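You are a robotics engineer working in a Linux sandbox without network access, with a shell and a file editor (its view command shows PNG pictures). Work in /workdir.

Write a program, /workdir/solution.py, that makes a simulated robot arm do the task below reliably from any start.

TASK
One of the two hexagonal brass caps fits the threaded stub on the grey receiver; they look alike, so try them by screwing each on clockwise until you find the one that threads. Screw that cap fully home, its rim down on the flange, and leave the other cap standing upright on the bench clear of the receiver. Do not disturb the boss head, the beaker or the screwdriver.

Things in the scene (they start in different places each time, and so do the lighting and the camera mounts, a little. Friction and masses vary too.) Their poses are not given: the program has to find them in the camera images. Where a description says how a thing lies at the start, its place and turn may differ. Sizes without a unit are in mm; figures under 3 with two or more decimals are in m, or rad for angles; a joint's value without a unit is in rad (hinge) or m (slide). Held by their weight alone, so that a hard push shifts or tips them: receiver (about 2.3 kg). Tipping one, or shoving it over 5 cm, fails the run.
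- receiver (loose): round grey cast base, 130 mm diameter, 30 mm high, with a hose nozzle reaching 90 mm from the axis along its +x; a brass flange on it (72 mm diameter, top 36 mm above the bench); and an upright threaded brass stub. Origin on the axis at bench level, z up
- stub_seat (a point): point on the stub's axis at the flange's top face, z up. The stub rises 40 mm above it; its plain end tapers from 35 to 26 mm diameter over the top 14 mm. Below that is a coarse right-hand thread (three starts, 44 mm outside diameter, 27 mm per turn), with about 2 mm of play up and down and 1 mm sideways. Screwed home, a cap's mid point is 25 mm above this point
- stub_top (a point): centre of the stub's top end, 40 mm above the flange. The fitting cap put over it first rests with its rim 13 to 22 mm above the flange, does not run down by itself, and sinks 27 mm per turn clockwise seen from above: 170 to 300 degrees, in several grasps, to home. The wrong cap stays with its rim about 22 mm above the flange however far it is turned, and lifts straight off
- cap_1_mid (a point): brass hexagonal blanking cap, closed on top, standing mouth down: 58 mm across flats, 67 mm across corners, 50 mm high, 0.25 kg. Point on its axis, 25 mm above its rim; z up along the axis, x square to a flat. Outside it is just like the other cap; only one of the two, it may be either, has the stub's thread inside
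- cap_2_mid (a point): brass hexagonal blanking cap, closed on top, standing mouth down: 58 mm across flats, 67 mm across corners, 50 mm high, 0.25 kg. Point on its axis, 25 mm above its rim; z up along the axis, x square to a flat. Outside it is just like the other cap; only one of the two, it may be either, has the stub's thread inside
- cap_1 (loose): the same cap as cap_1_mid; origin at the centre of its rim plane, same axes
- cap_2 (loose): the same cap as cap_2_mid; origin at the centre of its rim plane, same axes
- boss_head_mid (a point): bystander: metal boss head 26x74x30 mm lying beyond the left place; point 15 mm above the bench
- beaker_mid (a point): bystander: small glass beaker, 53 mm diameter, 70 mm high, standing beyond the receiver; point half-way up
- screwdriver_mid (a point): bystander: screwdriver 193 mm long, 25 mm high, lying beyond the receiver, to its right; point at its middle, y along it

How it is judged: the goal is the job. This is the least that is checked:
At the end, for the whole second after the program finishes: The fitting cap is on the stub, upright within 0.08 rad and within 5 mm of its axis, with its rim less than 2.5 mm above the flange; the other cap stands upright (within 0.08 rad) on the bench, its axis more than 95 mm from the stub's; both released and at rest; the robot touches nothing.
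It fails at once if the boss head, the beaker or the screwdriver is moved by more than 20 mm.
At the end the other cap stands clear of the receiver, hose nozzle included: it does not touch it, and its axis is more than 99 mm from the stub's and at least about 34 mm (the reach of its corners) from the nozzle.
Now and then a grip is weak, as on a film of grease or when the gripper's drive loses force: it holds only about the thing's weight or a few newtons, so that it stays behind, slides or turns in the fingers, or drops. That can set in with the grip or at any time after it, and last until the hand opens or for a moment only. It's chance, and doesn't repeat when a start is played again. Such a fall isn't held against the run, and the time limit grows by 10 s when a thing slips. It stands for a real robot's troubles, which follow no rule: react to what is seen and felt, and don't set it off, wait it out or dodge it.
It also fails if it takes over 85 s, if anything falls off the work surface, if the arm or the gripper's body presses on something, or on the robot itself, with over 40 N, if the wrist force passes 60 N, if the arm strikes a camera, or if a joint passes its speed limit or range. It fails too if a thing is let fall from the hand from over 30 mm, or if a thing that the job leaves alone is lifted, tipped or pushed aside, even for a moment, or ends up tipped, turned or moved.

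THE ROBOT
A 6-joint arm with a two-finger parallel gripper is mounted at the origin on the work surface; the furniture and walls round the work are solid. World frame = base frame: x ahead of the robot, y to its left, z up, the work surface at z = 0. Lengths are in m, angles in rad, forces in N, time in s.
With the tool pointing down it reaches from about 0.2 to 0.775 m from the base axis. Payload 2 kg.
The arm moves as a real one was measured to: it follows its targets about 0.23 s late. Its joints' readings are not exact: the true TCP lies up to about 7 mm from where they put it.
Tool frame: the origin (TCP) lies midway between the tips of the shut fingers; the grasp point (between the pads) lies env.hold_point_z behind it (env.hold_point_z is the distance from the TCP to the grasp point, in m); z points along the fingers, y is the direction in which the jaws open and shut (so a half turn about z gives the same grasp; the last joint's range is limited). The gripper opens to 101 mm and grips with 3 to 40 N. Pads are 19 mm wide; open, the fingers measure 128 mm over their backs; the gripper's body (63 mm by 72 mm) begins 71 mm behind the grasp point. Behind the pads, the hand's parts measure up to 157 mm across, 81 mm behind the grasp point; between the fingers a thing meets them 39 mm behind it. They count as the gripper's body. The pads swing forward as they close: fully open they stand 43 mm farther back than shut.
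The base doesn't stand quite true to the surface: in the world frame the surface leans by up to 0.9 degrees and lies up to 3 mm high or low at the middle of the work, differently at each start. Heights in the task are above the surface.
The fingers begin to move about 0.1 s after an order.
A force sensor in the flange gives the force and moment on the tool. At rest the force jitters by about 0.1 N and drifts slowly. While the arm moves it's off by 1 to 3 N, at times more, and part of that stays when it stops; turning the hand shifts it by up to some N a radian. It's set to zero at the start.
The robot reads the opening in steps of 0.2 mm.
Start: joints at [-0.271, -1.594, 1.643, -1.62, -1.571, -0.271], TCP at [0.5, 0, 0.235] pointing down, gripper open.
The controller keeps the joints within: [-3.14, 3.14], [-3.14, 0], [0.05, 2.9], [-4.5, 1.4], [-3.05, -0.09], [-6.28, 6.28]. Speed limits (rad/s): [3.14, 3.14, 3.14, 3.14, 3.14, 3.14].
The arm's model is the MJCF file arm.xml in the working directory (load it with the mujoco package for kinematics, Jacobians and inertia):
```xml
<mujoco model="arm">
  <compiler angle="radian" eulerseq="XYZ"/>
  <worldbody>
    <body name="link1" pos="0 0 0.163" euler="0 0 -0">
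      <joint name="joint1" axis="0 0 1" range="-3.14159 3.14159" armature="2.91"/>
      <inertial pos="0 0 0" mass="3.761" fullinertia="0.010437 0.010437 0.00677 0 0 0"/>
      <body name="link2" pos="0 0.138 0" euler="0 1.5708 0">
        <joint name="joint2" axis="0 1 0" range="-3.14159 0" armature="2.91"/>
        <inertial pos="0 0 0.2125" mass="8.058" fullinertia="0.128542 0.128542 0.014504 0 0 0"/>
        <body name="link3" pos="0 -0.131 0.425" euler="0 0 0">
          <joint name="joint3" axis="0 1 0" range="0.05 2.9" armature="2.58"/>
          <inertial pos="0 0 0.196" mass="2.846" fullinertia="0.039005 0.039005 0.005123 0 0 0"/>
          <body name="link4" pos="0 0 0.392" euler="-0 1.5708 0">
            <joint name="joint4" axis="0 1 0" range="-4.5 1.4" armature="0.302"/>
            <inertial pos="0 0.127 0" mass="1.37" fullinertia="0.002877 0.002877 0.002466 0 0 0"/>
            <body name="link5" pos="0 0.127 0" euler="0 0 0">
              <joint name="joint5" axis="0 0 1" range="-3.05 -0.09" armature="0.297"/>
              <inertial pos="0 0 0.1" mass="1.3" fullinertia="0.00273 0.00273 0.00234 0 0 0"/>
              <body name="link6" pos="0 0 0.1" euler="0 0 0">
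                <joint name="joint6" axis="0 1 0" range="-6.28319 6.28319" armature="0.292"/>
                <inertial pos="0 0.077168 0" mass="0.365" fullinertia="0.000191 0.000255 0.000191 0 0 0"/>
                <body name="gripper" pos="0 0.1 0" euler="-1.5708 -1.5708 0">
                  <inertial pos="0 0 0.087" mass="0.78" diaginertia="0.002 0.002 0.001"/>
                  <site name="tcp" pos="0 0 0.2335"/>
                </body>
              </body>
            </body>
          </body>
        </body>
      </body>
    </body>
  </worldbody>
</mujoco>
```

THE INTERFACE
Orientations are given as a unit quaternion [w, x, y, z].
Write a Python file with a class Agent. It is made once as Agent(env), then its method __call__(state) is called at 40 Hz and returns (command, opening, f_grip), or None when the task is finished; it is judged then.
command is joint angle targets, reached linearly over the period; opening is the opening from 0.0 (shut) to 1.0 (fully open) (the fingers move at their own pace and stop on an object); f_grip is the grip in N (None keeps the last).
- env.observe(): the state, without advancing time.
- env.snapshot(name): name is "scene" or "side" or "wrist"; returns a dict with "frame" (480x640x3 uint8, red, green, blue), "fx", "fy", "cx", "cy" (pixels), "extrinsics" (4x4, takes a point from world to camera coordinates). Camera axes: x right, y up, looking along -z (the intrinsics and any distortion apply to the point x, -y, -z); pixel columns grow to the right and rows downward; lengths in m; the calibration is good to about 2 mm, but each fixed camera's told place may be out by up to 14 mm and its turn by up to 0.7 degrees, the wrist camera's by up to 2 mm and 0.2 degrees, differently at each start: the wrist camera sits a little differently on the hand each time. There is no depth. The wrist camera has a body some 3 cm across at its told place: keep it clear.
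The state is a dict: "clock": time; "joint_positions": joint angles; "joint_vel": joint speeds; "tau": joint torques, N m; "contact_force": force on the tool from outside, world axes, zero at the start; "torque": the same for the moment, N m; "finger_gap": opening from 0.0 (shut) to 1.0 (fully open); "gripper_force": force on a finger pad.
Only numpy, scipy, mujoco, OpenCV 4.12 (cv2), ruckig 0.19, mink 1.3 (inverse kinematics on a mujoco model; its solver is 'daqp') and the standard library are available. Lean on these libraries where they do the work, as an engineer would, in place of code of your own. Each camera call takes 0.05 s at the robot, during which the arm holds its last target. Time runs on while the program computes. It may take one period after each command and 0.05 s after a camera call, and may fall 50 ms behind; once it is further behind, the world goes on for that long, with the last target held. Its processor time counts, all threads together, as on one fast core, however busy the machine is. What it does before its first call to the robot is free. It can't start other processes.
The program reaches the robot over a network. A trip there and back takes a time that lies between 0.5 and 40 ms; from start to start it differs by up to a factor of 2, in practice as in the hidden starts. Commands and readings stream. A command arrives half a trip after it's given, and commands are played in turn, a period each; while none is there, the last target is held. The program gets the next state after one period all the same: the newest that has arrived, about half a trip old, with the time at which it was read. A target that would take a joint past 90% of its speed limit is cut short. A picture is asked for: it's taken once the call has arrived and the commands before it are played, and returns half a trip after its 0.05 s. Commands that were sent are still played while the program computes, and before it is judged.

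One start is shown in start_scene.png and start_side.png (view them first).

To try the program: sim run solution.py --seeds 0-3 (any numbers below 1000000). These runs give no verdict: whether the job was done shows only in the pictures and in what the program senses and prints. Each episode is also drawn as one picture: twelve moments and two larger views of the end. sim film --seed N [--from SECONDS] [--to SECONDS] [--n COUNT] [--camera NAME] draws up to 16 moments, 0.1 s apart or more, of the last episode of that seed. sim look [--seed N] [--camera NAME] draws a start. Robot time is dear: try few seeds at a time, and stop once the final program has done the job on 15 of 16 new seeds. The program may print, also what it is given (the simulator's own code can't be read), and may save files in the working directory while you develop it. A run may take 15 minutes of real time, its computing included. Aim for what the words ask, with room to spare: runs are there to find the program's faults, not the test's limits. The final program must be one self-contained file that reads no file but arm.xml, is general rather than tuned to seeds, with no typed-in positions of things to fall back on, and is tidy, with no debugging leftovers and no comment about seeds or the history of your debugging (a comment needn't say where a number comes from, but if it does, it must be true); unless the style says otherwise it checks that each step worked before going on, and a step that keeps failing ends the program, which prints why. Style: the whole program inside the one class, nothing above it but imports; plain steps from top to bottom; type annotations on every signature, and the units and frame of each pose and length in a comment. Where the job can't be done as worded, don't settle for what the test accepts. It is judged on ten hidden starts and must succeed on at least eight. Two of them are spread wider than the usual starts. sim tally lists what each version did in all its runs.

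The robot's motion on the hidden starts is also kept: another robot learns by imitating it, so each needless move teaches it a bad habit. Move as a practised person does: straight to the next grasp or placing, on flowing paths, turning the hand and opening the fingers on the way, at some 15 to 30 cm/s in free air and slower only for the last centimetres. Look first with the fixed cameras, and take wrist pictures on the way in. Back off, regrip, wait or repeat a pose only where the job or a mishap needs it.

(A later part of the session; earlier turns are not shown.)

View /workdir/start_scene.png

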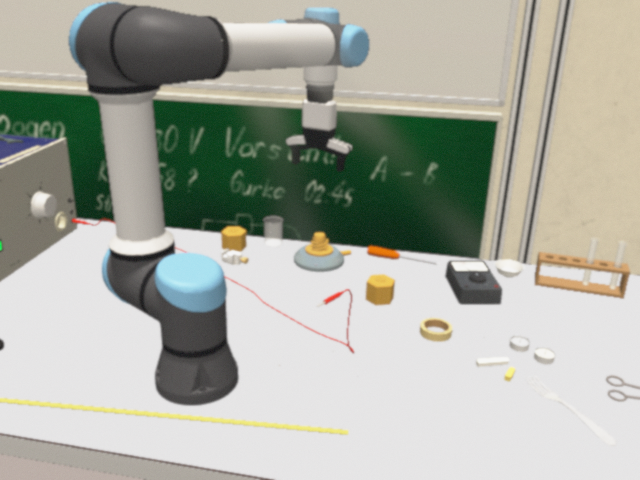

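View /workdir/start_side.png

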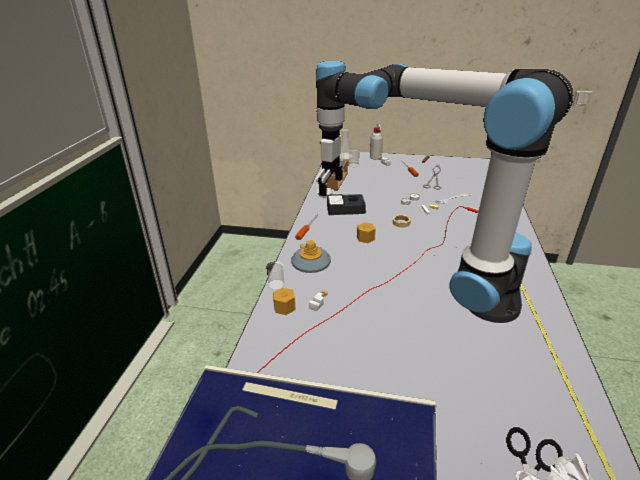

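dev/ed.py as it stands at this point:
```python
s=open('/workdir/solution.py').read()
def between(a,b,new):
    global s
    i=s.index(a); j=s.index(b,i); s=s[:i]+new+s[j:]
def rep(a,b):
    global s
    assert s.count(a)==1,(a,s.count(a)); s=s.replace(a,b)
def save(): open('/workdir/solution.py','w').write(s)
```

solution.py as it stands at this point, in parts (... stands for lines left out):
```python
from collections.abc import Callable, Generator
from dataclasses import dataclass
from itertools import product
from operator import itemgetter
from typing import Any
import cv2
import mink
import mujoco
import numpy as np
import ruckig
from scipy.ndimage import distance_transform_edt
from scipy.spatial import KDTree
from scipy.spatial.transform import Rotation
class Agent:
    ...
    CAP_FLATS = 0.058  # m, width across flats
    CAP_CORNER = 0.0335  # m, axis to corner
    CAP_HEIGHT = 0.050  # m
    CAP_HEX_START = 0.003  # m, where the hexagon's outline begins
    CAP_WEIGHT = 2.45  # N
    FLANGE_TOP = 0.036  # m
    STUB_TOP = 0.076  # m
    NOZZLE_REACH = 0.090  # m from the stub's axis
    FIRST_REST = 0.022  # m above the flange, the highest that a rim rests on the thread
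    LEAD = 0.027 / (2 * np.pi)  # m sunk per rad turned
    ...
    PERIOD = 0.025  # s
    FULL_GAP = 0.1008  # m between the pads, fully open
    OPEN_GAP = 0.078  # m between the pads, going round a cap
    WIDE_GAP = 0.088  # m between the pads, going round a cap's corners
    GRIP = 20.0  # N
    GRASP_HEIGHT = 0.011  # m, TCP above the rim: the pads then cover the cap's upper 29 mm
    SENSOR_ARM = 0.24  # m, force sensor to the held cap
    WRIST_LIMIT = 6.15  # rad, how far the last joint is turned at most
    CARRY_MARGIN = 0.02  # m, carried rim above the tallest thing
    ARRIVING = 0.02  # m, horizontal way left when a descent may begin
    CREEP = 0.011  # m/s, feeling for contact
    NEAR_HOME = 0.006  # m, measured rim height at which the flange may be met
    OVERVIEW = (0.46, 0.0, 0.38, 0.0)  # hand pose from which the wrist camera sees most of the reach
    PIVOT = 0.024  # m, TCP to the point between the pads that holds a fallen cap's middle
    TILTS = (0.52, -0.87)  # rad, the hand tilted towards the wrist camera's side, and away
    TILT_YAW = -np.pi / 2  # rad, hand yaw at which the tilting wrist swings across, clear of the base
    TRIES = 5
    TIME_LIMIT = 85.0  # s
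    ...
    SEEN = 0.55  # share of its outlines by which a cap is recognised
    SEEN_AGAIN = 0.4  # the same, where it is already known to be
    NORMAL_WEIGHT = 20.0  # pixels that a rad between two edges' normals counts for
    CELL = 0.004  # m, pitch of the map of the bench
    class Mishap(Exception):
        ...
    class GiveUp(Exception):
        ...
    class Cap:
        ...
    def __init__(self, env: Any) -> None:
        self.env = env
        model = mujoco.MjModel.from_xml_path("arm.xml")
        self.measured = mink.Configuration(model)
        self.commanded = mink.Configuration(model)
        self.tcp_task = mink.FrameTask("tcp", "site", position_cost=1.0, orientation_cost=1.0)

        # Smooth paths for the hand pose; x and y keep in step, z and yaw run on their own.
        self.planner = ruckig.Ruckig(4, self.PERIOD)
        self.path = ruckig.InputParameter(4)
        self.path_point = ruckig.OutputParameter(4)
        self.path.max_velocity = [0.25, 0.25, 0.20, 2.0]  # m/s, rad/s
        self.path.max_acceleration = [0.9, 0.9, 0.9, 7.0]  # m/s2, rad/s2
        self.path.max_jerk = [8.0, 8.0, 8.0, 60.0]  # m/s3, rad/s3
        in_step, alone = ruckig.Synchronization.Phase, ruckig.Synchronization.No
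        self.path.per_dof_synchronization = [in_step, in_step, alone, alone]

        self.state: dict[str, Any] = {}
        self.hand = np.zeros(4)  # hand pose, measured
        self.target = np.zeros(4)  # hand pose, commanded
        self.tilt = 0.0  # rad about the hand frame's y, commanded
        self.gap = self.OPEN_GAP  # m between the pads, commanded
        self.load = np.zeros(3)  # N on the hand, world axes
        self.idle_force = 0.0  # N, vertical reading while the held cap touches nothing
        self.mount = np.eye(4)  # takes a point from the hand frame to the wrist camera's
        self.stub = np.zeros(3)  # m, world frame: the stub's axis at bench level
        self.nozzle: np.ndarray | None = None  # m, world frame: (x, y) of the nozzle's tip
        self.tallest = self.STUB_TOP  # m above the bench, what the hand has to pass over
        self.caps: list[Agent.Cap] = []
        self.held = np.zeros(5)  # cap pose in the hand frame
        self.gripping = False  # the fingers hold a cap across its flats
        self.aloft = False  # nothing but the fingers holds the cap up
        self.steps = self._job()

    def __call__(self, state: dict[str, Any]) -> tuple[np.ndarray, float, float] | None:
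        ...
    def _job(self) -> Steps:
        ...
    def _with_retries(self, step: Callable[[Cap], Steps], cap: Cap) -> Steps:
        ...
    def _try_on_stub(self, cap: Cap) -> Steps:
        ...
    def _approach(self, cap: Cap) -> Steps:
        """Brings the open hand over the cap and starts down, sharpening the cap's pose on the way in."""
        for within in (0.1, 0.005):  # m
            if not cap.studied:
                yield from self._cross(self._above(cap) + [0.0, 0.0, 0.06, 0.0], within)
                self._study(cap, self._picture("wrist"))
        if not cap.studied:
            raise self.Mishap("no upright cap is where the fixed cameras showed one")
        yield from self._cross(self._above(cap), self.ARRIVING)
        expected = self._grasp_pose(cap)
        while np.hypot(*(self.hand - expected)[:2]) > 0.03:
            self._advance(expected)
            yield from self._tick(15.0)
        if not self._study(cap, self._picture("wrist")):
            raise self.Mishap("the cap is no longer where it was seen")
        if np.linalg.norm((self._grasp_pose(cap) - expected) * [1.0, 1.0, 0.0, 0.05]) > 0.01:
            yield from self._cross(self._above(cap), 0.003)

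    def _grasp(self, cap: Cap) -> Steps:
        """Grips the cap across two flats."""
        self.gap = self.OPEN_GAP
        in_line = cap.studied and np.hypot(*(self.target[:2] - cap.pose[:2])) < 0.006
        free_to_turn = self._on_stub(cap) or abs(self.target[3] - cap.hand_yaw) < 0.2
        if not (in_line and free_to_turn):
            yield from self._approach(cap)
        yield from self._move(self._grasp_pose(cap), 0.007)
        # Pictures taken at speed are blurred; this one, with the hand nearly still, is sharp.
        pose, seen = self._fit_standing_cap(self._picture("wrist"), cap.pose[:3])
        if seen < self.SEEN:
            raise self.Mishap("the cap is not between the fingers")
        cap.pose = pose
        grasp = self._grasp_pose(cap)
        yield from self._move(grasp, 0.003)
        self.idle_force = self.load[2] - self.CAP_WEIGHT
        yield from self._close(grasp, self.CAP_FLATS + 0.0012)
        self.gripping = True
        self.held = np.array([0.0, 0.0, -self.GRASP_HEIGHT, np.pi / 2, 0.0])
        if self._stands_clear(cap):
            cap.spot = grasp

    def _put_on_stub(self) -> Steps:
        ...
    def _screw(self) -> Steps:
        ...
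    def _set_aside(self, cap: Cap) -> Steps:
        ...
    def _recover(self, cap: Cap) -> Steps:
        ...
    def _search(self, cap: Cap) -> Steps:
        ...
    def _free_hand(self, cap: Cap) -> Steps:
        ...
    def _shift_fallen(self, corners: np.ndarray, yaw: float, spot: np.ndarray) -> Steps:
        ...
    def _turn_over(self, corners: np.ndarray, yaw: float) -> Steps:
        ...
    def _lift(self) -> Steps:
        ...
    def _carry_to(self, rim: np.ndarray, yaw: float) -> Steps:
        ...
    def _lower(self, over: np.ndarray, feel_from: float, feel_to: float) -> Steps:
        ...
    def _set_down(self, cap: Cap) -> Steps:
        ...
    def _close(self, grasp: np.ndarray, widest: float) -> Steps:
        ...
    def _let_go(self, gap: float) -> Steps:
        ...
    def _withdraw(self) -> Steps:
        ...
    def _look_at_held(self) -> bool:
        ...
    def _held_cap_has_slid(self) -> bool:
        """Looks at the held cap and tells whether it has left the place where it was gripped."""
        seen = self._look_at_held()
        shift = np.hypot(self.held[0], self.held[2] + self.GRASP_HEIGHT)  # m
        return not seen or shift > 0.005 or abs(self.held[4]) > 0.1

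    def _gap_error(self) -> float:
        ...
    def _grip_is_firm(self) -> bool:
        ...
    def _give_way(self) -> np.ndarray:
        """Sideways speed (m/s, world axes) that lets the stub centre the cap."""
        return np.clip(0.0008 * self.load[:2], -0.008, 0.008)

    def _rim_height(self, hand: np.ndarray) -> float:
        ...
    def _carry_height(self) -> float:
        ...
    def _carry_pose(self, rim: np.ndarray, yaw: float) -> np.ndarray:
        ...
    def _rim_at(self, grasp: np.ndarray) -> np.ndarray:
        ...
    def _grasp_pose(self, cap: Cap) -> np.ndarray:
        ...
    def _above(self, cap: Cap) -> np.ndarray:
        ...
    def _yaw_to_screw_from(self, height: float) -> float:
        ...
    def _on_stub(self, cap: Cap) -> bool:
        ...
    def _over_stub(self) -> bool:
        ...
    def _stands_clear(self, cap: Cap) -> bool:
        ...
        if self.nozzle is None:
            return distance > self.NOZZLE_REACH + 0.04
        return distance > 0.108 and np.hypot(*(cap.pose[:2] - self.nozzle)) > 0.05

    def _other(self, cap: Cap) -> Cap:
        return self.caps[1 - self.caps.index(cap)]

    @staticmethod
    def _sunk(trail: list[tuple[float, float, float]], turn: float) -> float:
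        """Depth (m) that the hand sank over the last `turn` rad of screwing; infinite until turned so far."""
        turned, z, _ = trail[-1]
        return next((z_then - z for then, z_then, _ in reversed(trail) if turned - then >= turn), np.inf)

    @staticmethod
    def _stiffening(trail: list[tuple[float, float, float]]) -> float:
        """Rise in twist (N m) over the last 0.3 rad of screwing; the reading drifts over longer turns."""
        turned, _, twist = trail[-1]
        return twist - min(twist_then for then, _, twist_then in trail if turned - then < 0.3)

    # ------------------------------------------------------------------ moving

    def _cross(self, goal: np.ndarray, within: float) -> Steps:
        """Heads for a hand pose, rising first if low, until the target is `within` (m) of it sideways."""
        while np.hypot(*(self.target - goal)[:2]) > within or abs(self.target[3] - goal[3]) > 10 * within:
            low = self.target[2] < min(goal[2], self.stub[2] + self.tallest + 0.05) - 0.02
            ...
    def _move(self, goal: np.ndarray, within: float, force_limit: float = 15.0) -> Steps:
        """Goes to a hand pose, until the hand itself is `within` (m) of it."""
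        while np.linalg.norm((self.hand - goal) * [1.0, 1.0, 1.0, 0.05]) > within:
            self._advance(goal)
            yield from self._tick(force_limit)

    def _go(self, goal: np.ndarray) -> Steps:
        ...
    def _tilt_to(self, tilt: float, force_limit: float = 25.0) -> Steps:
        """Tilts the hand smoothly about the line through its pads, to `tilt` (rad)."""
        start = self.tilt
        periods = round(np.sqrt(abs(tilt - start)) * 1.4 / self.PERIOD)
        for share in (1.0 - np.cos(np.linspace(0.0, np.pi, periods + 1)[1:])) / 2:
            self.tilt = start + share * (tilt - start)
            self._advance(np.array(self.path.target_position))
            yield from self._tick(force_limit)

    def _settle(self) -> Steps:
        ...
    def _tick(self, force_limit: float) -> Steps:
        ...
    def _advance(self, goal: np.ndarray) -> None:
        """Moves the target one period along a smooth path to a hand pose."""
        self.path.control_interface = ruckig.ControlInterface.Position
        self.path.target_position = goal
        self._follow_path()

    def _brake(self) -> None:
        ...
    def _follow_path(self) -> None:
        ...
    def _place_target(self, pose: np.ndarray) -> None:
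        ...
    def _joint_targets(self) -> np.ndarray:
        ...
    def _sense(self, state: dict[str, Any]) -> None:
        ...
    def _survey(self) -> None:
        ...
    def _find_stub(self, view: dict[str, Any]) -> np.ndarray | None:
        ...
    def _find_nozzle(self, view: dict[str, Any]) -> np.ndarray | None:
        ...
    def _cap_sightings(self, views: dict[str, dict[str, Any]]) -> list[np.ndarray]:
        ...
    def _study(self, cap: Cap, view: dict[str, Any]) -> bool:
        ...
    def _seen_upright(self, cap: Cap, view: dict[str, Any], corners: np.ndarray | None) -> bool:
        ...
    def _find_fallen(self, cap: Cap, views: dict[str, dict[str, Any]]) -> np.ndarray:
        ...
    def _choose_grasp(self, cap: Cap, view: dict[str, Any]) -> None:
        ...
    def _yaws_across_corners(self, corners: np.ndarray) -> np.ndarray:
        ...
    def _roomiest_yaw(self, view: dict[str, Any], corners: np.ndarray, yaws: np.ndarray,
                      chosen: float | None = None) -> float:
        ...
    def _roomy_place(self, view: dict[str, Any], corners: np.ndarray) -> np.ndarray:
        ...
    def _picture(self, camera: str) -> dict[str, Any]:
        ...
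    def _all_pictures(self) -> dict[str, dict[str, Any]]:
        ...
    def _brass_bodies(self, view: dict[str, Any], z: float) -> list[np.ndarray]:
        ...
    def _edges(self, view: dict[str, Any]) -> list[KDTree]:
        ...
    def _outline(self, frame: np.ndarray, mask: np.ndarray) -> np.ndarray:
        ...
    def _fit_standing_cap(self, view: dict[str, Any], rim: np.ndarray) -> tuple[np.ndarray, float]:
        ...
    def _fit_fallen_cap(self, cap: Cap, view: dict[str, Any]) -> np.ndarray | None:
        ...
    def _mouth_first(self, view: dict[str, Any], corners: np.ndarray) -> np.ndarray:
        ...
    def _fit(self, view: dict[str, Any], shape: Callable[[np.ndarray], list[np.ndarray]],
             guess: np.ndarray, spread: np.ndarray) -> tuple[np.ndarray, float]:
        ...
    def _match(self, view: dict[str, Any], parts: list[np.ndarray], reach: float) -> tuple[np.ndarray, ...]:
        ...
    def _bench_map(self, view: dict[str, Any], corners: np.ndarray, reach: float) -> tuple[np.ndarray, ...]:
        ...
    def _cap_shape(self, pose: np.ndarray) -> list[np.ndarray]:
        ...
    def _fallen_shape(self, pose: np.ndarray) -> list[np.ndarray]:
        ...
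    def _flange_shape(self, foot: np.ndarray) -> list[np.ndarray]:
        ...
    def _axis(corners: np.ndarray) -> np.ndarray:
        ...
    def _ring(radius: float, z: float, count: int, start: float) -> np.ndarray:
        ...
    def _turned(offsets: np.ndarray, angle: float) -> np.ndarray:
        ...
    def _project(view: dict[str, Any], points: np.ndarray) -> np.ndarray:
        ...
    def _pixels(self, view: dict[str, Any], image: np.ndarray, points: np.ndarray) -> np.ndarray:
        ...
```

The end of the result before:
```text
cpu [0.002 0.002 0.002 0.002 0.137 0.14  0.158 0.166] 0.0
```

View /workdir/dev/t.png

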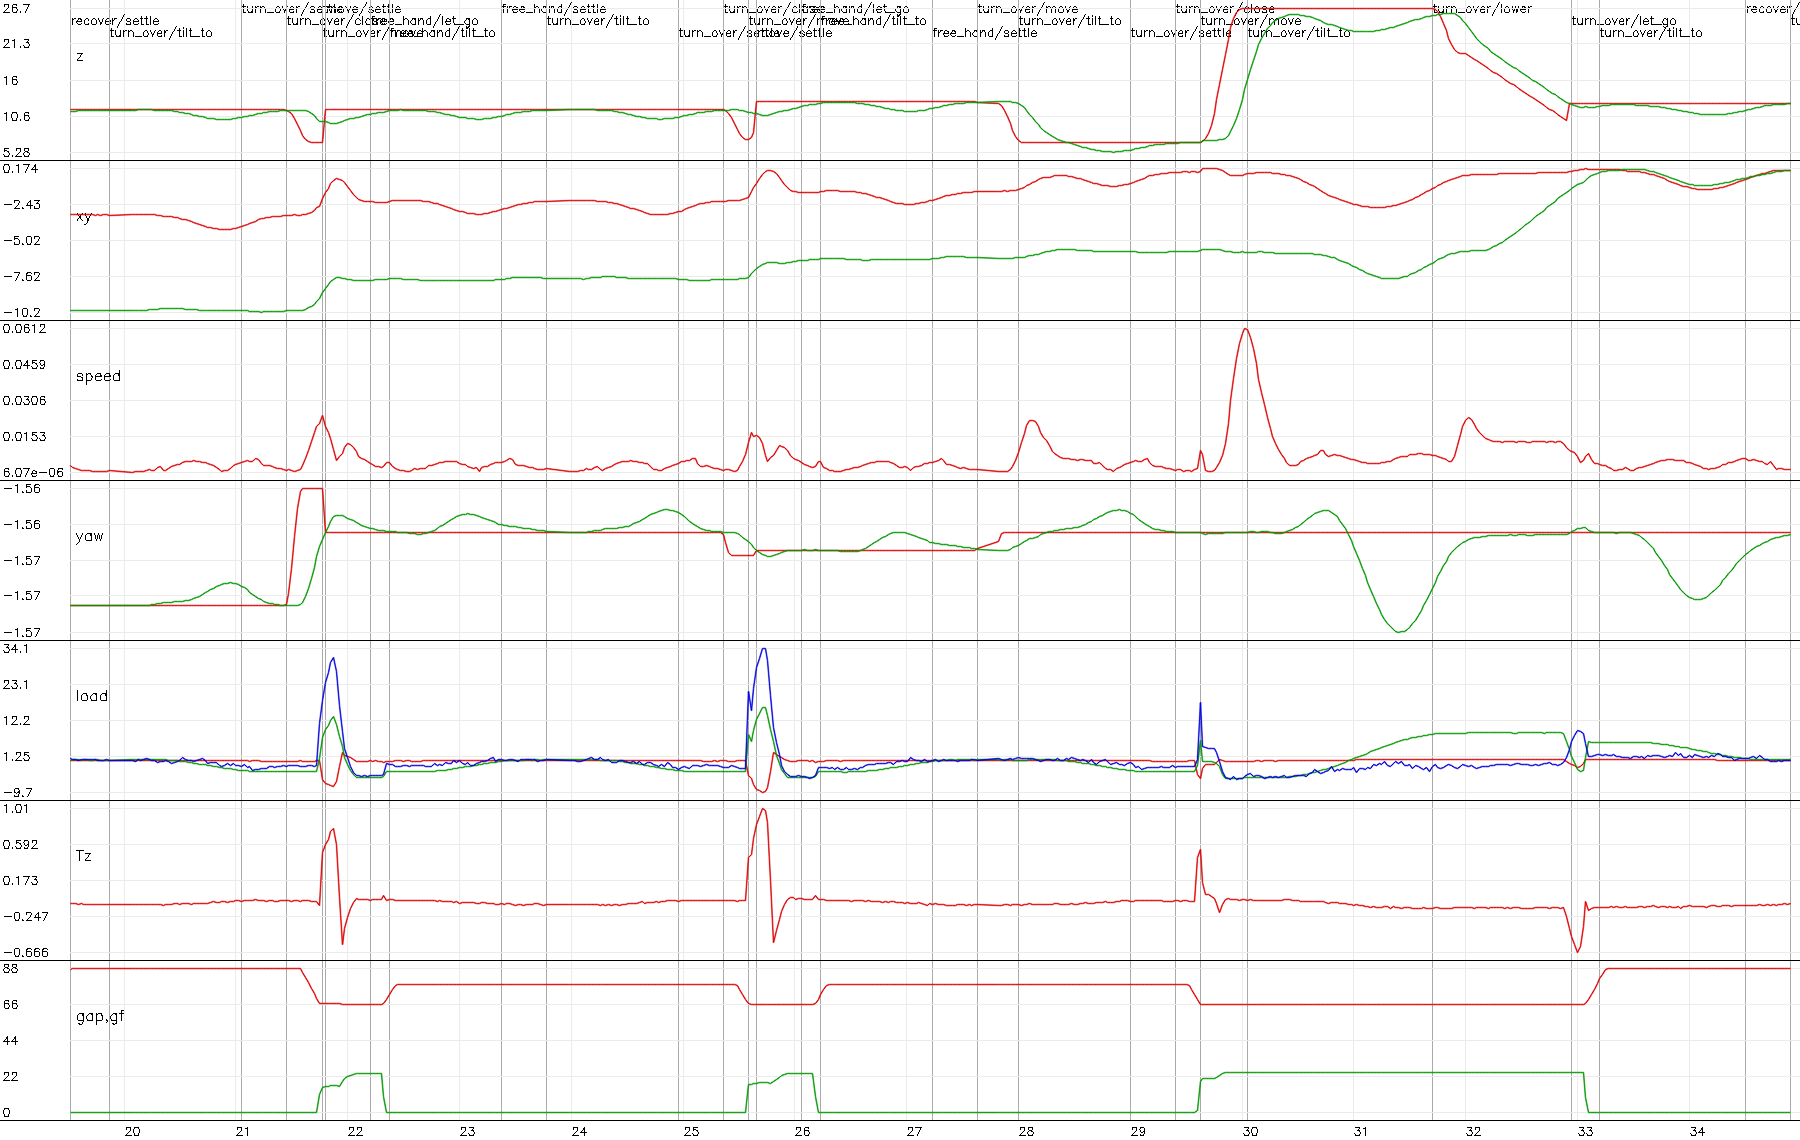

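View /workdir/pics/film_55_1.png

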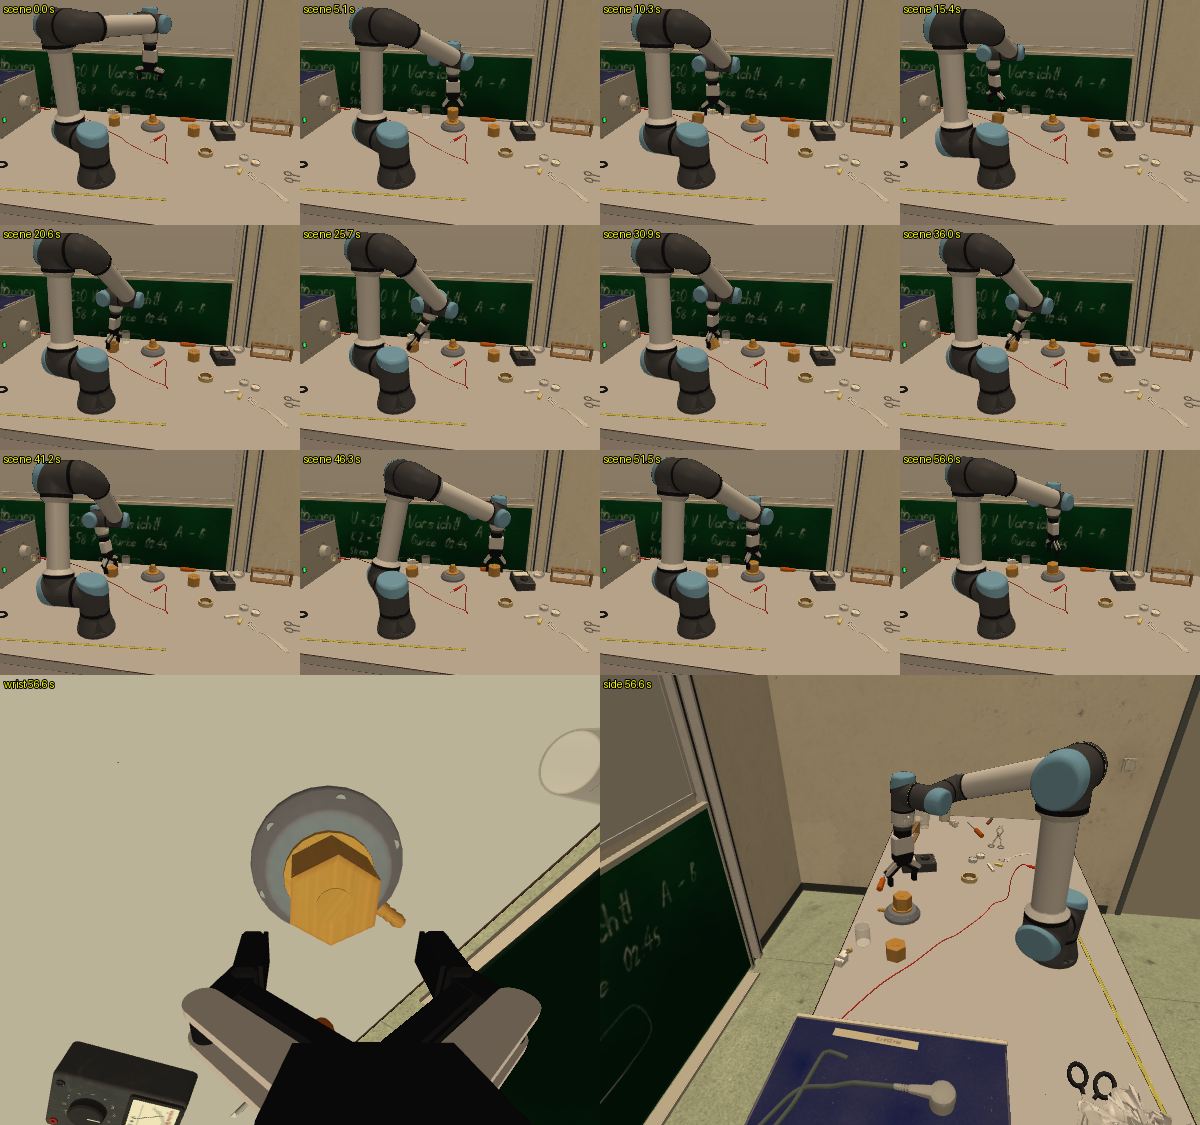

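```bash
cd /workdir; cat > dev/ed12.py <<'E'
from ed import *
rep('''        grasp = self._grasp_pose(cap)
        yield from self._move(grasp, 0.003)
''','''        grasp = self._grasp_pose(cap)
        grasp[2] = np.clip(self.target[2], grasp[2] - 0.004, grasp[2] + 0.004)  # near enough is left as it is
        yield from self._move(grasp, 0.003)
''')
rep('''        self.held = np.array([0.0, 0.0, -self.GRASP_HEIGHT, np.pi / 2, 0.0])
''','''        self.held = self.as_gripped = np.array([0.0, 0.0, cap.pose[2] - grasp[2], np.pi / 2, 0.0])
''')
rep("            cap.spot = grasp\n","            cap.spot = self._grasp_pose(cap)\n")
rep("np.hypot(self.held[0], self.held[2] + self.GRASP_HEIGHT)","np.hypot(self.held[0], self.held[2] - self.as_gripped[2])")
rep("        self.gripping = False  # the","        self.as_gripped = np.zeros(5)  # the same, when the fingers closed\n        self.gripping = False  # the")
rep('''        while np.linalg.norm((self.hand - goal) * [1.0, 1.0, 1.0, 0.05]) > within:
''','''        self.path.target_position = goal
        while self._apart(self.hand, goal) > within or abs(self.target[2] - goal[2]) > within / 4:
''')
rep("        if np.linalg.norm((self._grasp_pose(cap) - expected) * [1.0, 1.0, 0.0, 0.05]) > 0.01:","        if self._apart(self._grasp_pose(cap), expected) > 0.012:")
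rep('''    @staticmethod
    def _axis''','''    @staticmethod
    def _apart(one: np.ndarray, other: np.ndarray) -> float:
        """How far (m) a fingertip is moved, roughly, between two hand poses."""
        return np.linalg.norm((one - other) * [1.0, 1.0, 1.0, 0.05])

    @staticmethod
    def _axis''')
rep("        return np.clip(0.0008 * self.load[:2], -0.008, 0.008)","        return np.zeros(2) if self.tilt else np.clip(0.0008 * self.load[:2], -0.008, 0.008)")
rep('''        for share in (1.0 - np.cos(np.linspace(0.0, np.pi, periods + 1)[1:])) / 2:
            self.tilt = start + share * (tilt - start)
''','''        for left in (1.0 + np.cos(np.linspace(0.0, np.pi, periods + 1)[1:])) / 2:
            self.tilt = tilt + left * (start - tilt)
''')
save()
E
cd dev; python ed12.py; cd ..; sed -n 1,640p solution.py
```

```text
from collections.abc import Callable, Generator
from dataclasses import dataclass
from itertools import product
from operator import itemgetter
from typing import Any

import cv2
import mink
import mujoco
import numpy as np
import ruckig
from scipy.ndimage import distance_transform_edt
from scipy.spatial import KDTree
from scipy.spatial.transform import Rotation


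class Agent:
    """Tries the two brass caps on the stub and screws home the one that threads.

    Lengths are in m, angles in rad, forces in N, moments in N m, times in s.
    World frame: the robot's base frame, z up.
    Hand pose: (x, y, z, yaw) of the TCP in the world frame, fingers pointing down. To right a
    fallen cap the hand is tilted from that pose, about the line through the pads.
    Hand frame: origin at the TCP, z up, turned by the yaw; the jaws move along its y.
    Cap pose: (x, y, z) of the rim's centre, the yaw of a flat's normal and the lean about y;
    in the world frame unless said otherwise.
    Corners: the twelve corners of a cap lying anyhow, the mouth's six first, in the world frame.
    Every step is a generator that yields once per control period.
    """

    Steps = Generator[None, None, Any]

    # The things; heights are above the bench, or above the rim for a cap.
    CAP_FLATS = 0.058  # m, width across flats
    CAP_CORNER = 0.0335  # m, axis to corner
    CAP_HEIGHT = 0.050  # m
    CAP_HEX_START = 0.003  # m, where the hexagon's outline begins
    CAP_WEIGHT = 2.45  # N
    FLANGE_TOP = 0.036  # m
    STUB_TOP = 0.076  # m
    NOZZLE_REACH = 0.090  # m from the stub's axis
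    FIRST_REST = 0.022  # m above the flange, the highest that a rim rests on the thread
    LEAD = 0.027 / (2 * np.pi)  # m sunk per rad turned

    # The robot and how it is driven.
    PERIOD = 0.025  # s
    FULL_GAP = 0.1008  # m between the pads, fully open
    OPEN_GAP = 0.078  # m between the pads, going round a cap
    WIDE_GAP = 0.088  # m between the pads, going round a cap's corners
    GRIP = 20.0  # N
    GRASP_HEIGHT = 0.011  # m, TCP above the rim: the pads then cover the cap's upper 29 mm
    SENSOR_ARM = 0.24  # m, force sensor to the held cap
    WRIST_LIMIT = 6.15  # rad, how far the last joint is turned at most
    CARRY_MARGIN = 0.02  # m, carried rim above the tallest thing
    ARRIVING = 0.02  # m, horizontal way left when a descent may begin
    CREEP = 0.011  # m/s, feeling for contact
    NEAR_HOME = 0.006  # m, measured rim height at which the flange may be met
    OVERVIEW = (0.46, 0.0, 0.38, 0.0)  # hand pose from which the wrist camera sees most of the reach
    PIVOT = 0.024  # m, TCP to the point between the pads that holds a fallen cap's middle
    TILTS = (0.52, -0.87)  # rad, the hand tilted towards the wrist camera's side, and away
    TILT_YAW = -np.pi / 2  # rad, hand yaw at which the tilting wrist swings across, clear of the base
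    TRIES = 5
    TIME_LIMIT = 85.0  # s

    # Reading pictures.
    SEEN = 0.55  # share of its outlines by which a cap is recognised
    SEEN_AGAIN = 0.4  # the same, where it is already known to be
    NORMAL_WEIGHT = 20.0  # pixels that a rad between two edges' normals counts for
    CELL = 0.004  # m, pitch of the map of the bench

    class Mishap(Exception):
        """A step did not work; it is tried again after a new look."""

    class GiveUp(Exception):
        """The job cannot be finished."""

    @dataclass(eq=False)
    class Cap:
        pose: np.ndarray  # cap pose, world frame
        spot: np.ndarray  # hand pose at which the cap can be set down on the bench
        hand_yaw: float = 0.0  # rad, world frame, at which to grasp it
        studied: bool = False  # the wrist camera has seen it, and the grasp is chosen
        roomy: bool = False  # it has fallen, and its spot has room for standing it up
        wrong: bool = False  # it was tried and does not thread

    def __init__(self, env: Any) -> None:
        self.env = env
        model = mujoco.MjModel.from_xml_path("arm.xml")
        self.measured = mink.Configuration(model)
        self.commanded = mink.Configuration(model)
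        self.tcp_task = mink.FrameTask("tcp", "site", position_cost=1.0, orientation_cost=1.0)

        # Smooth paths for the hand pose; x and y keep in step, z and yaw run on their own.
        self.planner = ruckig.Ruckig(4, self.PERIOD)
        self.path = ruckig.InputParameter(4)
        self.path_point = ruckig.OutputParameter(4)
        self.path.max_velocity = [0.25, 0.25, 0.20, 2.0]  # m/s, rad/s
        self.path.max_acceleration = [0.9, 0.9, 0.9, 7.0]  # m/s2, rad/s2
        self.path.max_jerk = [8.0, 8.0, 8.0, 60.0]  # m/s3, rad/s3
        in_step, alone = ruckig.Synchronization.Phase, ruckig.Synchronization.No
        self.path.per_dof_synchronization = [in_step, in_step, alone, alone]

        self.state: dict[str, Any] = {}
        self.hand = np.zeros(4)  # hand pose, measured
        self.target = np.zeros(4)  # hand pose, commanded
        self.tilt = 0.0  # rad about the hand frame's y, commanded
        self.gap = self.OPEN_GAP  # m between the pads, commanded
        self.load = np.zeros(3)  # N on the hand, world axes
        self.idle_force = 0.0  # N, vertical reading while the held cap touches nothing
        self.mount = np.eye(4)  # takes a point from the hand frame to the wrist camera's
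        self.stub = np.zeros(3)  # m, world frame: the stub's axis at bench level
        self.nozzle: np.ndarray | None = None  # m, world frame: (x, y) of the nozzle's tip
        self.tallest = self.STUB_TOP  # m above the bench, what the hand has to pass over
        self.caps: list[Agent.Cap] = []
        self.held = np.zeros(5)  # cap pose in the hand frame
        self.as_gripped = np.zeros(5)  # the same, when the fingers closed
        self.gripping = False  # the fingers hold a cap across its flats
        self.aloft = False  # nothing but the fingers holds the cap up
        self.steps = self._job()

    def __call__(self, state: dict[str, Any]) -> tuple[np.ndarray, float, float] | None:
        self._sense(state)
        try:
            if state["clock"] > self.TIME_LIMIT:
                raise self.GiveUp("the time is up")
            next(self.steps)
        except StopIteration:
            return None
        except self.GiveUp as reason:
            print(f"Giving up: {reason}")
            return None
        return self._joint_targets(), self.gap / self.FULL_GAP, self.GRIP

    # ------------------------------------------------------------------ the job

    def _job(self) -> Steps:
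        self.commanded.update(self.state["joint_positions"])
        self._place_target(self.hand)
        self._survey()
        for cap in self.caps:
            if (yield from self._with_retries(self._try_on_stub, cap)):
                break
        else:
            yield from self._withdraw()
            raise self.GiveUp("neither cap threads on the stub")
        self.tallest = self.FLANGE_TOP + self.CAP_HEIGHT
        yield from self._with_retries(self._set_aside, self._other(cap))
        yield from self._withdraw()
        print("Done: the cap that threads is home, the other stands on the bench.")

    def _with_retries(self, step: Callable[[Cap], Steps], cap: Cap) -> Steps:
        """Runs a step on a cap; after a mishap, recovers the cap and starts the step anew."""
        trouble = ""
        for _ in range(self.TRIES):
            try:
                if trouble:
                    yield from self._recover(cap)
                return (yield from step(cap))
            except self.Mishap as mishap:
                trouble = str(mishap)
                print(f"Mishap at {self.state['clock']:.1f} s: {trouble}")
        yield from self._free_hand(cap)
        yield from self._withdraw()
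        raise self.GiveUp(f"a step failed {self.TRIES} times, last because {trouble}")

    def _try_on_stub(self, cap: Cap) -> Steps:
        """Returns True with the cap screwed home, or False with it back on the bench."""
        if not cap.wrong:
            yield from self._grasp(cap)
            if self._on_stub(cap):
                self._look_at_held()
            else:
                yield from self._put_on_stub()
            if (yield from self._screw()):
                yield from self._let_go(self.OPEN_GAP)
                cap.pose[:3] = self.stub + [0.0, 0.0, self.FLANGE_TOP]
                return True
            cap.wrong = True
        yield from self._set_aside(cap)
        return False

    def _approach(self, cap: Cap) -> Steps:
        """Brings the open hand over the cap and starts down, sharpening the cap's pose on the way in."""
        for within in (0.1, 0.005):  # m
            if not cap.studied:
                yield from self._cross(self._above(cap) + [0.0, 0.0, 0.06, 0.0], within)
                self._study(cap, self._picture("wrist"))
        if not cap.studied:
            raise self.Mishap("no upright cap is where the fixed cameras showed one")
        yield from self._cross(self._above(cap), self.ARRIVING)
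        expected = self._grasp_pose(cap)
        while np.hypot(*(self.hand - expected)[:2]) > 0.03:
            self._advance(expected)
            yield from self._tick(15.0)
        if not self._study(cap, self._picture("wrist")):
            raise self.Mishap("the cap is no longer where it was seen")
        if self._apart(self._grasp_pose(cap), expected) > 0.012:
            yield from self._cross(self._above(cap), 0.003)

    def _grasp(self, cap: Cap) -> Steps:
        """Grips the cap across two flats."""
        self.gap = self.OPEN_GAP
        in_line = cap.studied and np.hypot(*(self.target[:2] - cap.pose[:2])) < 0.006
        free_to_turn = self._on_stub(cap) or abs(self.target[3] - cap.hand_yaw) < 0.2
        if not (in_line and free_to_turn):
            yield from self._approach(cap)
        yield from self._move(self._grasp_pose(cap), 0.007)
        # Pictures taken at speed are blurred; this one, with the hand nearly still, is sharp.
        pose, seen = self._fit_standing_cap(self._picture("wrist"), cap.pose[:3])
        if seen < self.SEEN:
            raise self.Mishap("the cap is not between the fingers")
        cap.pose = pose
        grasp = self._grasp_pose(cap)
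        grasp[2] = np.clip(self.target[2], grasp[2] - 0.004, grasp[2] + 0.004)  # near enough is left as it is
        yield from self._move(grasp, 0.003)
        self.idle_force = self.load[2] - self.CAP_WEIGHT
        yield from self._close(grasp, self.CAP_FLATS + 0.0012)
        self.gripping = True
        self.held = self.as_gripped = np.array([0.0, 0.0, cap.pose[2] - grasp[2], np.pi / 2, 0.0])
        if self._stands_clear(cap):
            cap.spot = self._grasp_pose(cap)

    def _put_on_stub(self) -> Steps:
        """Carries the held cap over the stub and lowers it until the thread bears it."""
        yield from self._lift()
        yaw = max(self.target[3], self._yaw_to_screw_from(self.FIRST_REST))
        rest = self.stub + [0.0, 0.0, self.FLANGE_TOP + self.FIRST_REST]  # m, world frame
        over = yield from self._carry_to(rest, yaw)
        if abs(self.held[4]) > 0.1:
            raise self.Mishap("the cap hangs askew in the fingers")
        yield from self._lower(over, rest[2] + 0.002, rest[2] - 0.016)
        slid = self._held_cap_has_slid()
        if self._rim_height(self.hand) > self.FIRST_REST + 0.008:
            raise self.Mishap("the cap caught on the stub's end")
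        self.aloft = False
        if slid:
            raise self.Mishap("the cap slid in the fingers on the way to the stub")

    def _screw(self) -> Steps:
        """Turns the cap clockwise, following it down; True once home, False if it won't sink."""
        start = self._rim_height(self.hand)
        trail: list[tuple[float, float, float]] = []  # rad turned, TCP z in m, twist in N m
        rate = 0.0  # rad/s clockwise
        threading = bearing = False
        while True:
            if not threading and self._rim_height(self.hand) < start - 0.002:
                if self._held_cap_has_slid() or self._rim_height(self.hand) > start - 0.001:
                    raise self.Mishap("the fingers slid down the cap")
                threading = True

            height = self._rim_height(self.hand)
            trail.append((-self.hand[3], self.hand[2], self.state["torque"][2]))
            landed = height < self.NEAR_HOME and self._sunk(trail, 0.2) < 0.0003
            if self._stiffening(trail) > (0.12 if landed else 0.2):
                break
            if self._sunk(trail, 0.7 if landed else 1.4) < (0.0005 if landed else 0.0015):
                if height > self.FIRST_REST - 0.006:
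                    return False
                break
            if height < -self.NEAR_HOME:
                raise self.Mishap("the fingers slid down the cap")
            if self.commanded.q[5] > self.WRIST_LIMIT:
                raise self.Mishap("the wrist has no turn left")

            # Briskly while the cap runs down freely, slower for the trial and near the flange,
            # slowest once the flange bears the rim and only the thread's play is left to take up.
            press = self.load[2] - self.idle_force
            bearing = bearing or (height < self.NEAR_HOME and press > 6.5)
            running = threading and press < 8.0 and self._rim_height(self.target) > 0.004
            wanted = 0.5 if bearing else 1.7 if running else 0.85  # rad/s
            rate += np.clip(wanted - rate, -4.0 * self.PERIOD, 4.0 * self.PERIOD)
            sink = self.LEAD * rate - 0.0003 * (press - 2.0)  # m/s
            orbit = rate * self._turned(np.array([0.0, self.held[0]]), self.target[3])  # m/s, about the cap's axis
            self._place_target(self.target + self.PERIOD * np.r_[orbit + self._give_way(), -sink, -rate])
            yield from self._tick(35.0)

        # The target runs ahead of the hand, and would turn the receiver with the cap.
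        self._place_target(self.hand)
        yield
        if not self._look_at_held() or self._rim_height(self.hand) > self.NEAR_HOME:
            raise self.Mishap("the cap stuck part of the way down")
        return True

    def _set_aside(self, cap: Cap) -> Steps:
        """Stands the cap on the bench, clear of the receiver."""
        if not self.gripping:
            if self._stands_clear(cap):
                return
            yield from self._grasp(cap)
        yield from self._lift()
        yield from self._set_down(cap)
        yield from self._let_go(self.OPEN_GAP)
        cap.pose, seen = self._fit_standing_cap(self._picture("wrist"), self._rim_at(cap.spot))
        if seen < 0.8:
            raise self.Mishap("the cap may not stand level where it was put")

    # ------------------------------------------------------------------ after a mishap

    def _recover(self, cap: Cap) -> Steps:
        """Frees the hand, finds the cap again, and sees that it is upright on the stub or the bench."""
        yield from self._free_hand(cap)
< truncated lines 302-351 >
...f, corners: np.ndarray, yaw: float, spot: np.ndarray) -> Steps:
        """Picks up a fallen cap with the hand at `yaw` (rad) and lays it down at the hand pose `spot`."""
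        grasp = np.r_[corners.mean(axis=0) - [0.0, 0.0, self.PIVOT], yaw]  # hand pose
        self.gap = self.WIDE_GAP
        top = max(self.stub[2] + self.tallest, corners[:, 2].max())  # m, world frame
        yield from self._cross(np.r_[grasp[:2], top + 0.004, yaw], 0.005)
        yield from self._move(grasp, 0.003)
        yield from self._close(grasp, 2 * self.CAP_CORNER + 0.008)
        self.held = np.array([0.0, 0.0, corners[:, 2].min() - grasp[2], 0.0, 0.0])
        self.aloft = True
        over = np.r_[spot[:2], self._carry_height(), spot[3]]  # hand pose
        yield from self._cross(over, 0.005)
        bench = self._rim_at(spot)[2]  # m, world frame
        yield from self._lower(over, bench + 0.008, bench - 0.012)
        yield from self._let_go(self.WIDE_GAP)

    def _turn_over(self, corners: np.ndarray, yaw: float) -> Steps:
        """Gives a fallen cap a quarter turn towards upright: gripped with the hand tilted one way,
        set down with it tilted the other way, it drops the last few degrees by itself."""
        middle = corners.mean(axis=0)  # m, world frame
        mouth_ahead = self._turned(self._axis(corners)[:2], -yaw)[0] < -0.5
        start, end = self.TILTS[::-1] if mouth_ahead else self.TILTS
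        grasp = np.r_[middle - [0.0, 0.0, self.PIVOT], yaw]  # hand pose
        yield from self._move(grasp, 0.006)
        yield from self._tilt_to(start)
        yield from self._settle()
        yield from self._close(grasp, 2 * self.CAP_CORNER + 0.002)
        raised = grasp + [0.0, 0.0, 0.02, 0.0]  # hand pose
        yield from self._move(raised, 0.012, 25.0)
        yield from self._tilt_to(end)
        turn = Rotation.from_rotvec((end - start) * np.array([-np.sin(yaw), np.cos(yaw), 0.0]))
        self.held = np.array([0.0, 0.0, self.PIVOT + turn.apply(corners - middle)[:, 2].min(), 0.0, 0.0])
        bench = corners[:, 2].min()  # m, world frame
        yield from self._lower(raised, bench + 0.004, bench - 0.012)
        yield from self._let_go(self.WIDE_GAP)
        yield from self._tilt_to(0.0)

    # ------------------------------------------------------------------ handling a cap

    def _lift(self) -> Steps:
        """Lifts the held cap straight up and checks that it comes along."""
        self.aloft = True
        top = np.r_[self.target[:2], self._carry_height(), self.target[3]]  # hand pose
        while self.target[2] < top[2] - 0.02:
            self._advance(top)
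            yield from self._tick(25.0)
            if not self._grip_is_firm():
                raise self.Mishap("the grip gave way as the cap was lifted")
            if self.load[2] < -12.0:
                self._place_target(self.hand)
                raise self.Mishap("the cap does not come free")
        if self._held_cap_has_slid():
            raise self.Mishap("the cap slid in the fingers as it was lifted")

    def _carry_to(self, rim: np.ndarray, yaw: float) -> Steps:
        """Brings the held cap over `rim` (m, world frame) with the hand at `yaw` (rad), looking at it
        once on the way; returns the hand pose there."""
        yield from self._cross(self._carry_pose(rim, yaw), self.ARRIVING)
        self._look_at_held()
        yield from self._cross(self._carry_pose(rim, yaw), self.ARRIVING)
        return self._carry_pose(rim, yaw)

    def _lower(self, over: np.ndarray, feel_from: float, feel_to: float) -> Steps:
        """Lowers the held cap from the hand pose `over` until something bears it, slowly between
        two heights of its rim (m, world frame)."""
        goal = np.r_[over[:2], feel_from - self.held[2], over[3]]  # hand pose
        readings = [self.load[2]]
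        creeping = False
        while True:
            readings.append(self.load[2])
            self.idle_force = np.median(readings[-16:])
            if self.load[2] - self.idle_force > (3.0 if creeping else 6.0):
                break
            if creeping and self.hand[2] + self.held[2] < feel_to:
                self.aloft = False
                raise self.Mishap("nothing firm was felt under the cap")
            arrived = abs(self.target - goal)[:3].max() < 0.0005 and self.hand[2] < goal[2] + 0.004
            creeping = creeping or arrived
            if creeping:
                self._place_target(self.target + self.PERIOD * np.r_[self._give_way(), -self.CREEP, 0.0])
            else:
                self._advance(goal)
            yield from self._tick(25.0)
        self._place_target(np.r_[self.target[:2], self.hand[2], self.target[3]])
        yield

    def _set_down(self, cap: Cap) -> Steps:
        """Brings the held cap to its spot on the bench and lowers it until the bench bears it."""
        rim = self._rim_at(cap.spot)
        over = yield from self._carry_to(rim, cap.spot[3])
        touch = rim[2] + self.CAP_CORNER * abs(self.held[4])  # m, world frame: rim z at first touch
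        yield from self._lower(over, touch + 0.001, rim[2] - 0.008)
        if self.hand[2] + self.held[2] > touch + 0.008:
            raise self.Mishap("the cap met something above the bench")
        self.aloft = False

    def _close(self, grasp: np.ndarray, widest: float) -> Steps:
        """Closes the fingers at a hand pose until they hold a cap firmly, at most `widest` (m) apart."""
        self.gap = 0.0
        for _ in range(round(0.8 / self.PERIOD)):
            self._advance(grasp)
            yield
            if self._gap_error() < -0.0015:
                break
            if self._grip_is_firm() and self.CAP_FLATS + self._gap_error() < widest:
                return
        raise self.Mishap("the fingers got no firm hold on the cap")

    def _let_go(self, gap: float) -> Steps:
        """Opens the fingers to `gap` (m), until they are clear of the cap."""
        self.gripping = self.aloft = False
        self.gap = gap
        for _ in range(round(1.5 / self.PERIOD)):
            self._brake()
            yield
            if self.state["finger_gap"] * self.FULL_GAP > gap - 0.008:
                return
        raise self.GiveUp("the fingers do not open")

    def _withdraw(self) -> Steps:
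        yield from self._move(self.target + [0.0, 0.0, 0.07, 0.0], 0.005, np.inf)

    def _look_at_held(self) -> bool:
        """Measures the cap's pose in the hand frame; False if it isn't seen there."""
        view = {**self._picture("wrist"), "extrinsics": self.mount}
        spread = np.array([0.004, 0.002, 0.008, 0.02, 0.02])  # m, rad
        pose, seen = self._fit(view, self._cap_shape, self.held, spread)
        if seen > self.SEEN_AGAIN:
            self.held = pose
        return seen > self.SEEN_AGAIN

    def _held_cap_has_slid(self) -> bool:
        """Looks at the held cap and tells whether it has left the place where it was gripped."""
        seen = self._look_at_held()
        shift = np.hypot(self.held[0], self.held[2] - self.as_gripped[2])  # m
        return not seen or shift > 0.005 or abs(self.held[4]) > 0.1

    def _gap_error(self) -> float:
        """How much wider (m) the opening is than the cap across flats."""
        return self.state["finger_gap"] * self.FULL_GAP - self.CAP_FLATS

    def _grip_is_firm(self) -> bool:
        return self.state["gripper_force"] > 0.6 * self.GRIP

    def _give_way(self) -> np.ndarray:
        """Sideways speed (m/s, world axes) that lets the stub centre the cap."""
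        return np.zeros(2) if self.tilt else np.clip(0.0008 * self.load[:2], -0.008, 0.008)

    def _rim_height(self, hand: np.ndarray) -> float:
        """Height (m) of the held cap's rim above the flange, at a hand pose."""
        return hand[2] + self.held[2] - self.stub[2] - self.FLANGE_TOP

    def _carry_height(self) -> float:
        """TCP z (m, world frame) at which the held cap passes over everything."""
        return self.stub[2] + self.tallest + self.CARRY_MARGIN - self.held[2]

    def _carry_pose(self, rim: np.ndarray, yaw: float) -> np.ndarray:
        """Hand pose, at `yaw` (rad), that carries the held cap over `rim` (m, world frame)."""
        return np.r_[rim[:2] - self._turned(self.held[:2], yaw), self._carry_height(), yaw]

    def _rim_at(self, grasp: np.ndarray) -> np.ndarray:
        """Centre of the rim (m, world frame) of a cap gripped at a hand pose."""
        return grasp[:3] - [0.0, 0.0, self.GRASP_HEIGHT]

    def _grasp_pose(self, cap: Cap) -> np.ndarray:
        """Hand pose at which the cap is gripped."""
        return np.r_[cap.pose[:2], cap.pose[2] + self.GRASP_HEIGHT, cap.hand_yaw]

    def _above(self, cap: Cap) -> np.ndarray:
        """Hand pose over the cap; the open fingers end about 20 mm above the TCP."""
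        top = max(self.stub[2] + self.tallest, cap.pose[2] + self.CAP_HEIGHT)  # m, world frame
        return np.r_[cap.pose[:2], top + 0.004, cap.hand_yaw]

    def _yaw_to_screw_from(self, height: float) -> float:
        """Least hand yaw (rad) from which one grasp gets a rim home from `height` (m above the flange)."""
        bearing = np.arctan2(self.stub[1], self.stub[0]) - np.arcsin(0.134 / np.hypot(*self.stub[:2]))
        return bearing - self.WRIST_LIMIT + height / self.LEAD + 1.0

    def _on_stub(self, cap: Cap) -> bool:
        return np.hypot(*(cap.pose[:2] - self.stub[:2])) < 0.02

    def _over_stub(self) -> bool:
        return np.hypot(*(self.hand[:2] - self.stub[:2])) < 0.01

    def _stands_clear(self, cap: Cap) -> bool:
        """Whether the cap is well clear of the receiver and its nozzle."""
        distance = np.hypot(*(cap.pose[:2] - self.stub[:2]))  # m
        if self.nozzle is None:
            return distance > self.NOZZLE_REACH + 0.04
        return distance > 0.108 and np.hypot(*(cap.pose[:2] - self.nozzle)) > 0.05

    def _other(self, cap: Cap) -> Cap:
        return self.caps[1 - self.caps.index(cap)]

    @staticmethod
    def _sunk(trail: list[tuple[float, float, float]], turn: float) -> float:
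        """Depth (m) that the hand sank over the last `turn` rad of screwing; infinite until turned so far."""
        turned, z, _ = trail[-1]
        return next((z_then - z for then, z_then, _ in reversed(trail) if turned - then >= turn), np.inf)

    @staticmethod
    def _stiffening(trail: list[tuple[float, float, float]]) -> float:
        """Rise in twist (N m) over the last 0.3 rad of screwing; the reading drifts over longer turns."""
        turned, _, twist = trail[-1]
        return twist - min(twist_then for then, _, twist_then in trail if turned - then < 0.3)

    # ------------------------------------------------------------------ moving

    def _cross(self, goal: np.ndarray, within: float) -> Steps:
        """Heads for a hand pose, rising first if low, until the target is `within` (m) of it sideways."""
        while np.hypot(*(self.target - goal)[:2]) > within or abs(self.target[3] - goal[3]) > 10 * within:
            low = self.target[2] < min(goal[2], self.stub[2] + self.tallest + 0.05) - 0.02
            self._advance(np.r_[self.target[:2], goal[2], self.target[3]] if low else goal)
            yield from self._tick(25.0 if low else 15.0)

    def _move(self, goal: np.ndarray, within: float, force_limit: float = 15.0) -> Steps:
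        """Goes to a hand pose, until the hand itself is `within` (m) of it."""
        self.path.target_position = goal
        while self._apart(self.hand, goal) > within or abs(self.target[2] - goal[2]) > within / 4:
            self._advance(goal)
            yield from self._tick(force_limit)

    def _go(self, goal: np.ndarray) -> Steps:
        """Goes over the things on the bench to a hand pose, and slows enough for a sharp picture."""
        yield from self._cross(goal, self.ARRIVING)
        yield from self._move(goal, 0.003)

    def _tilt_to(self, tilt: float, force_limit: float = 25.0) -> Steps:
        """Tilts the hand smoothly about the line through its pads, to `tilt` (rad)."""
        start = self.tilt
        periods = round(np.sqrt(abs(tilt - start)) * 1.4 / self.PERIOD)
        for left in (1.0 + np.cos(np.linspace(0.0, np.pi, periods + 1)[1:])) / 2:
            self.tilt = tilt + left * (start - tilt)
            self._advance(np.array(self.path.target_position))
            yield from self._tick(force_limit)

    def _settle(self) -> Steps:
        """Lets the arm, and a cap that has fallen, come to rest."""
        for _ in range(round(0.4 / self.PERIOD)):
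            self._brake()
            yield

    def _tick(self, force_limit: float) -> Steps:
        """Waits one period, then checks the grip and that the load is under `force_limit` (N)."""
        yield
        if np.linalg.norm(self.load) > force_limit:
            self._place_target(self.hand + np.r_[0.002 * self.load / np.linalg.norm(self.load), 0.0])
            yield from self._settle()
            raise self.Mishap("the hand met something hard")
        if (self.gripping or self.aloft) and self._gap_error() < -0.0015:
            self.aloft = False
            raise self.Mishap("the cap left the fingers")
        if self.gripping and self._gap_error() > 0.0015:
            raise self.Mishap("the cap turned in the fingers")

    def _advance(self, goal: np.ndarray) -> None:
        """Moves the target one period along a smooth path to a hand pose."""
        self.path.control_interface = ruckig.ControlInterface.Position
        self.path.target_position = goal
        self._follow_path()

    def _brake(self) -> None:
        """Moves the target one period along a smooth path to a standstill."""
        self.path.control_interface = ruckig.ControlInterface.Velocity
        self._follow_path()
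        self.path.target_position = self.target

    def _follow_path(self) -> None:
        self.planner.update(self.path, self.path_point)
        self.path_point.pass_to_input(self.path)
        self.target = np.array(self.path.current_position)

    def _place_target(self, pose: np.ndarray) -> None:
        """Puts the target at a hand pose, from where the next path starts at rest."""
        self.target = pose.copy()
        self.path.current_position = self.path.target_position = pose
        self.path.current_velocity = self.path.current_acceleration = [0.0] * 4

    def _joint_targets(self) -> np.ndarray:
        turn = mink.SO3.from_rpy_radians(np.pi, self.tilt, self.target[3])
        tcp = self.target[:3] + self.PIVOT * (turn.as_matrix()[:, 2] + [0.0, 0.0, 1.0])  # m, world frame
        self.tcp_task.set_target(mink.SE3.from_rotation_and_translation(turn, tcp))
        for _ in range(3):
            velocity = mink.solve_ik(self.commanded, [self.tcp_task], self.PERIOD, "daqp", damping=1e-9)
            self.commanded.integrate_inplace(velocity, self.PERIOD)
        return self.commanded.q

    def _sense(self, state: dict[str, Any]) -> None:
        self.state = state
        joints = state["joint_positions"]
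```

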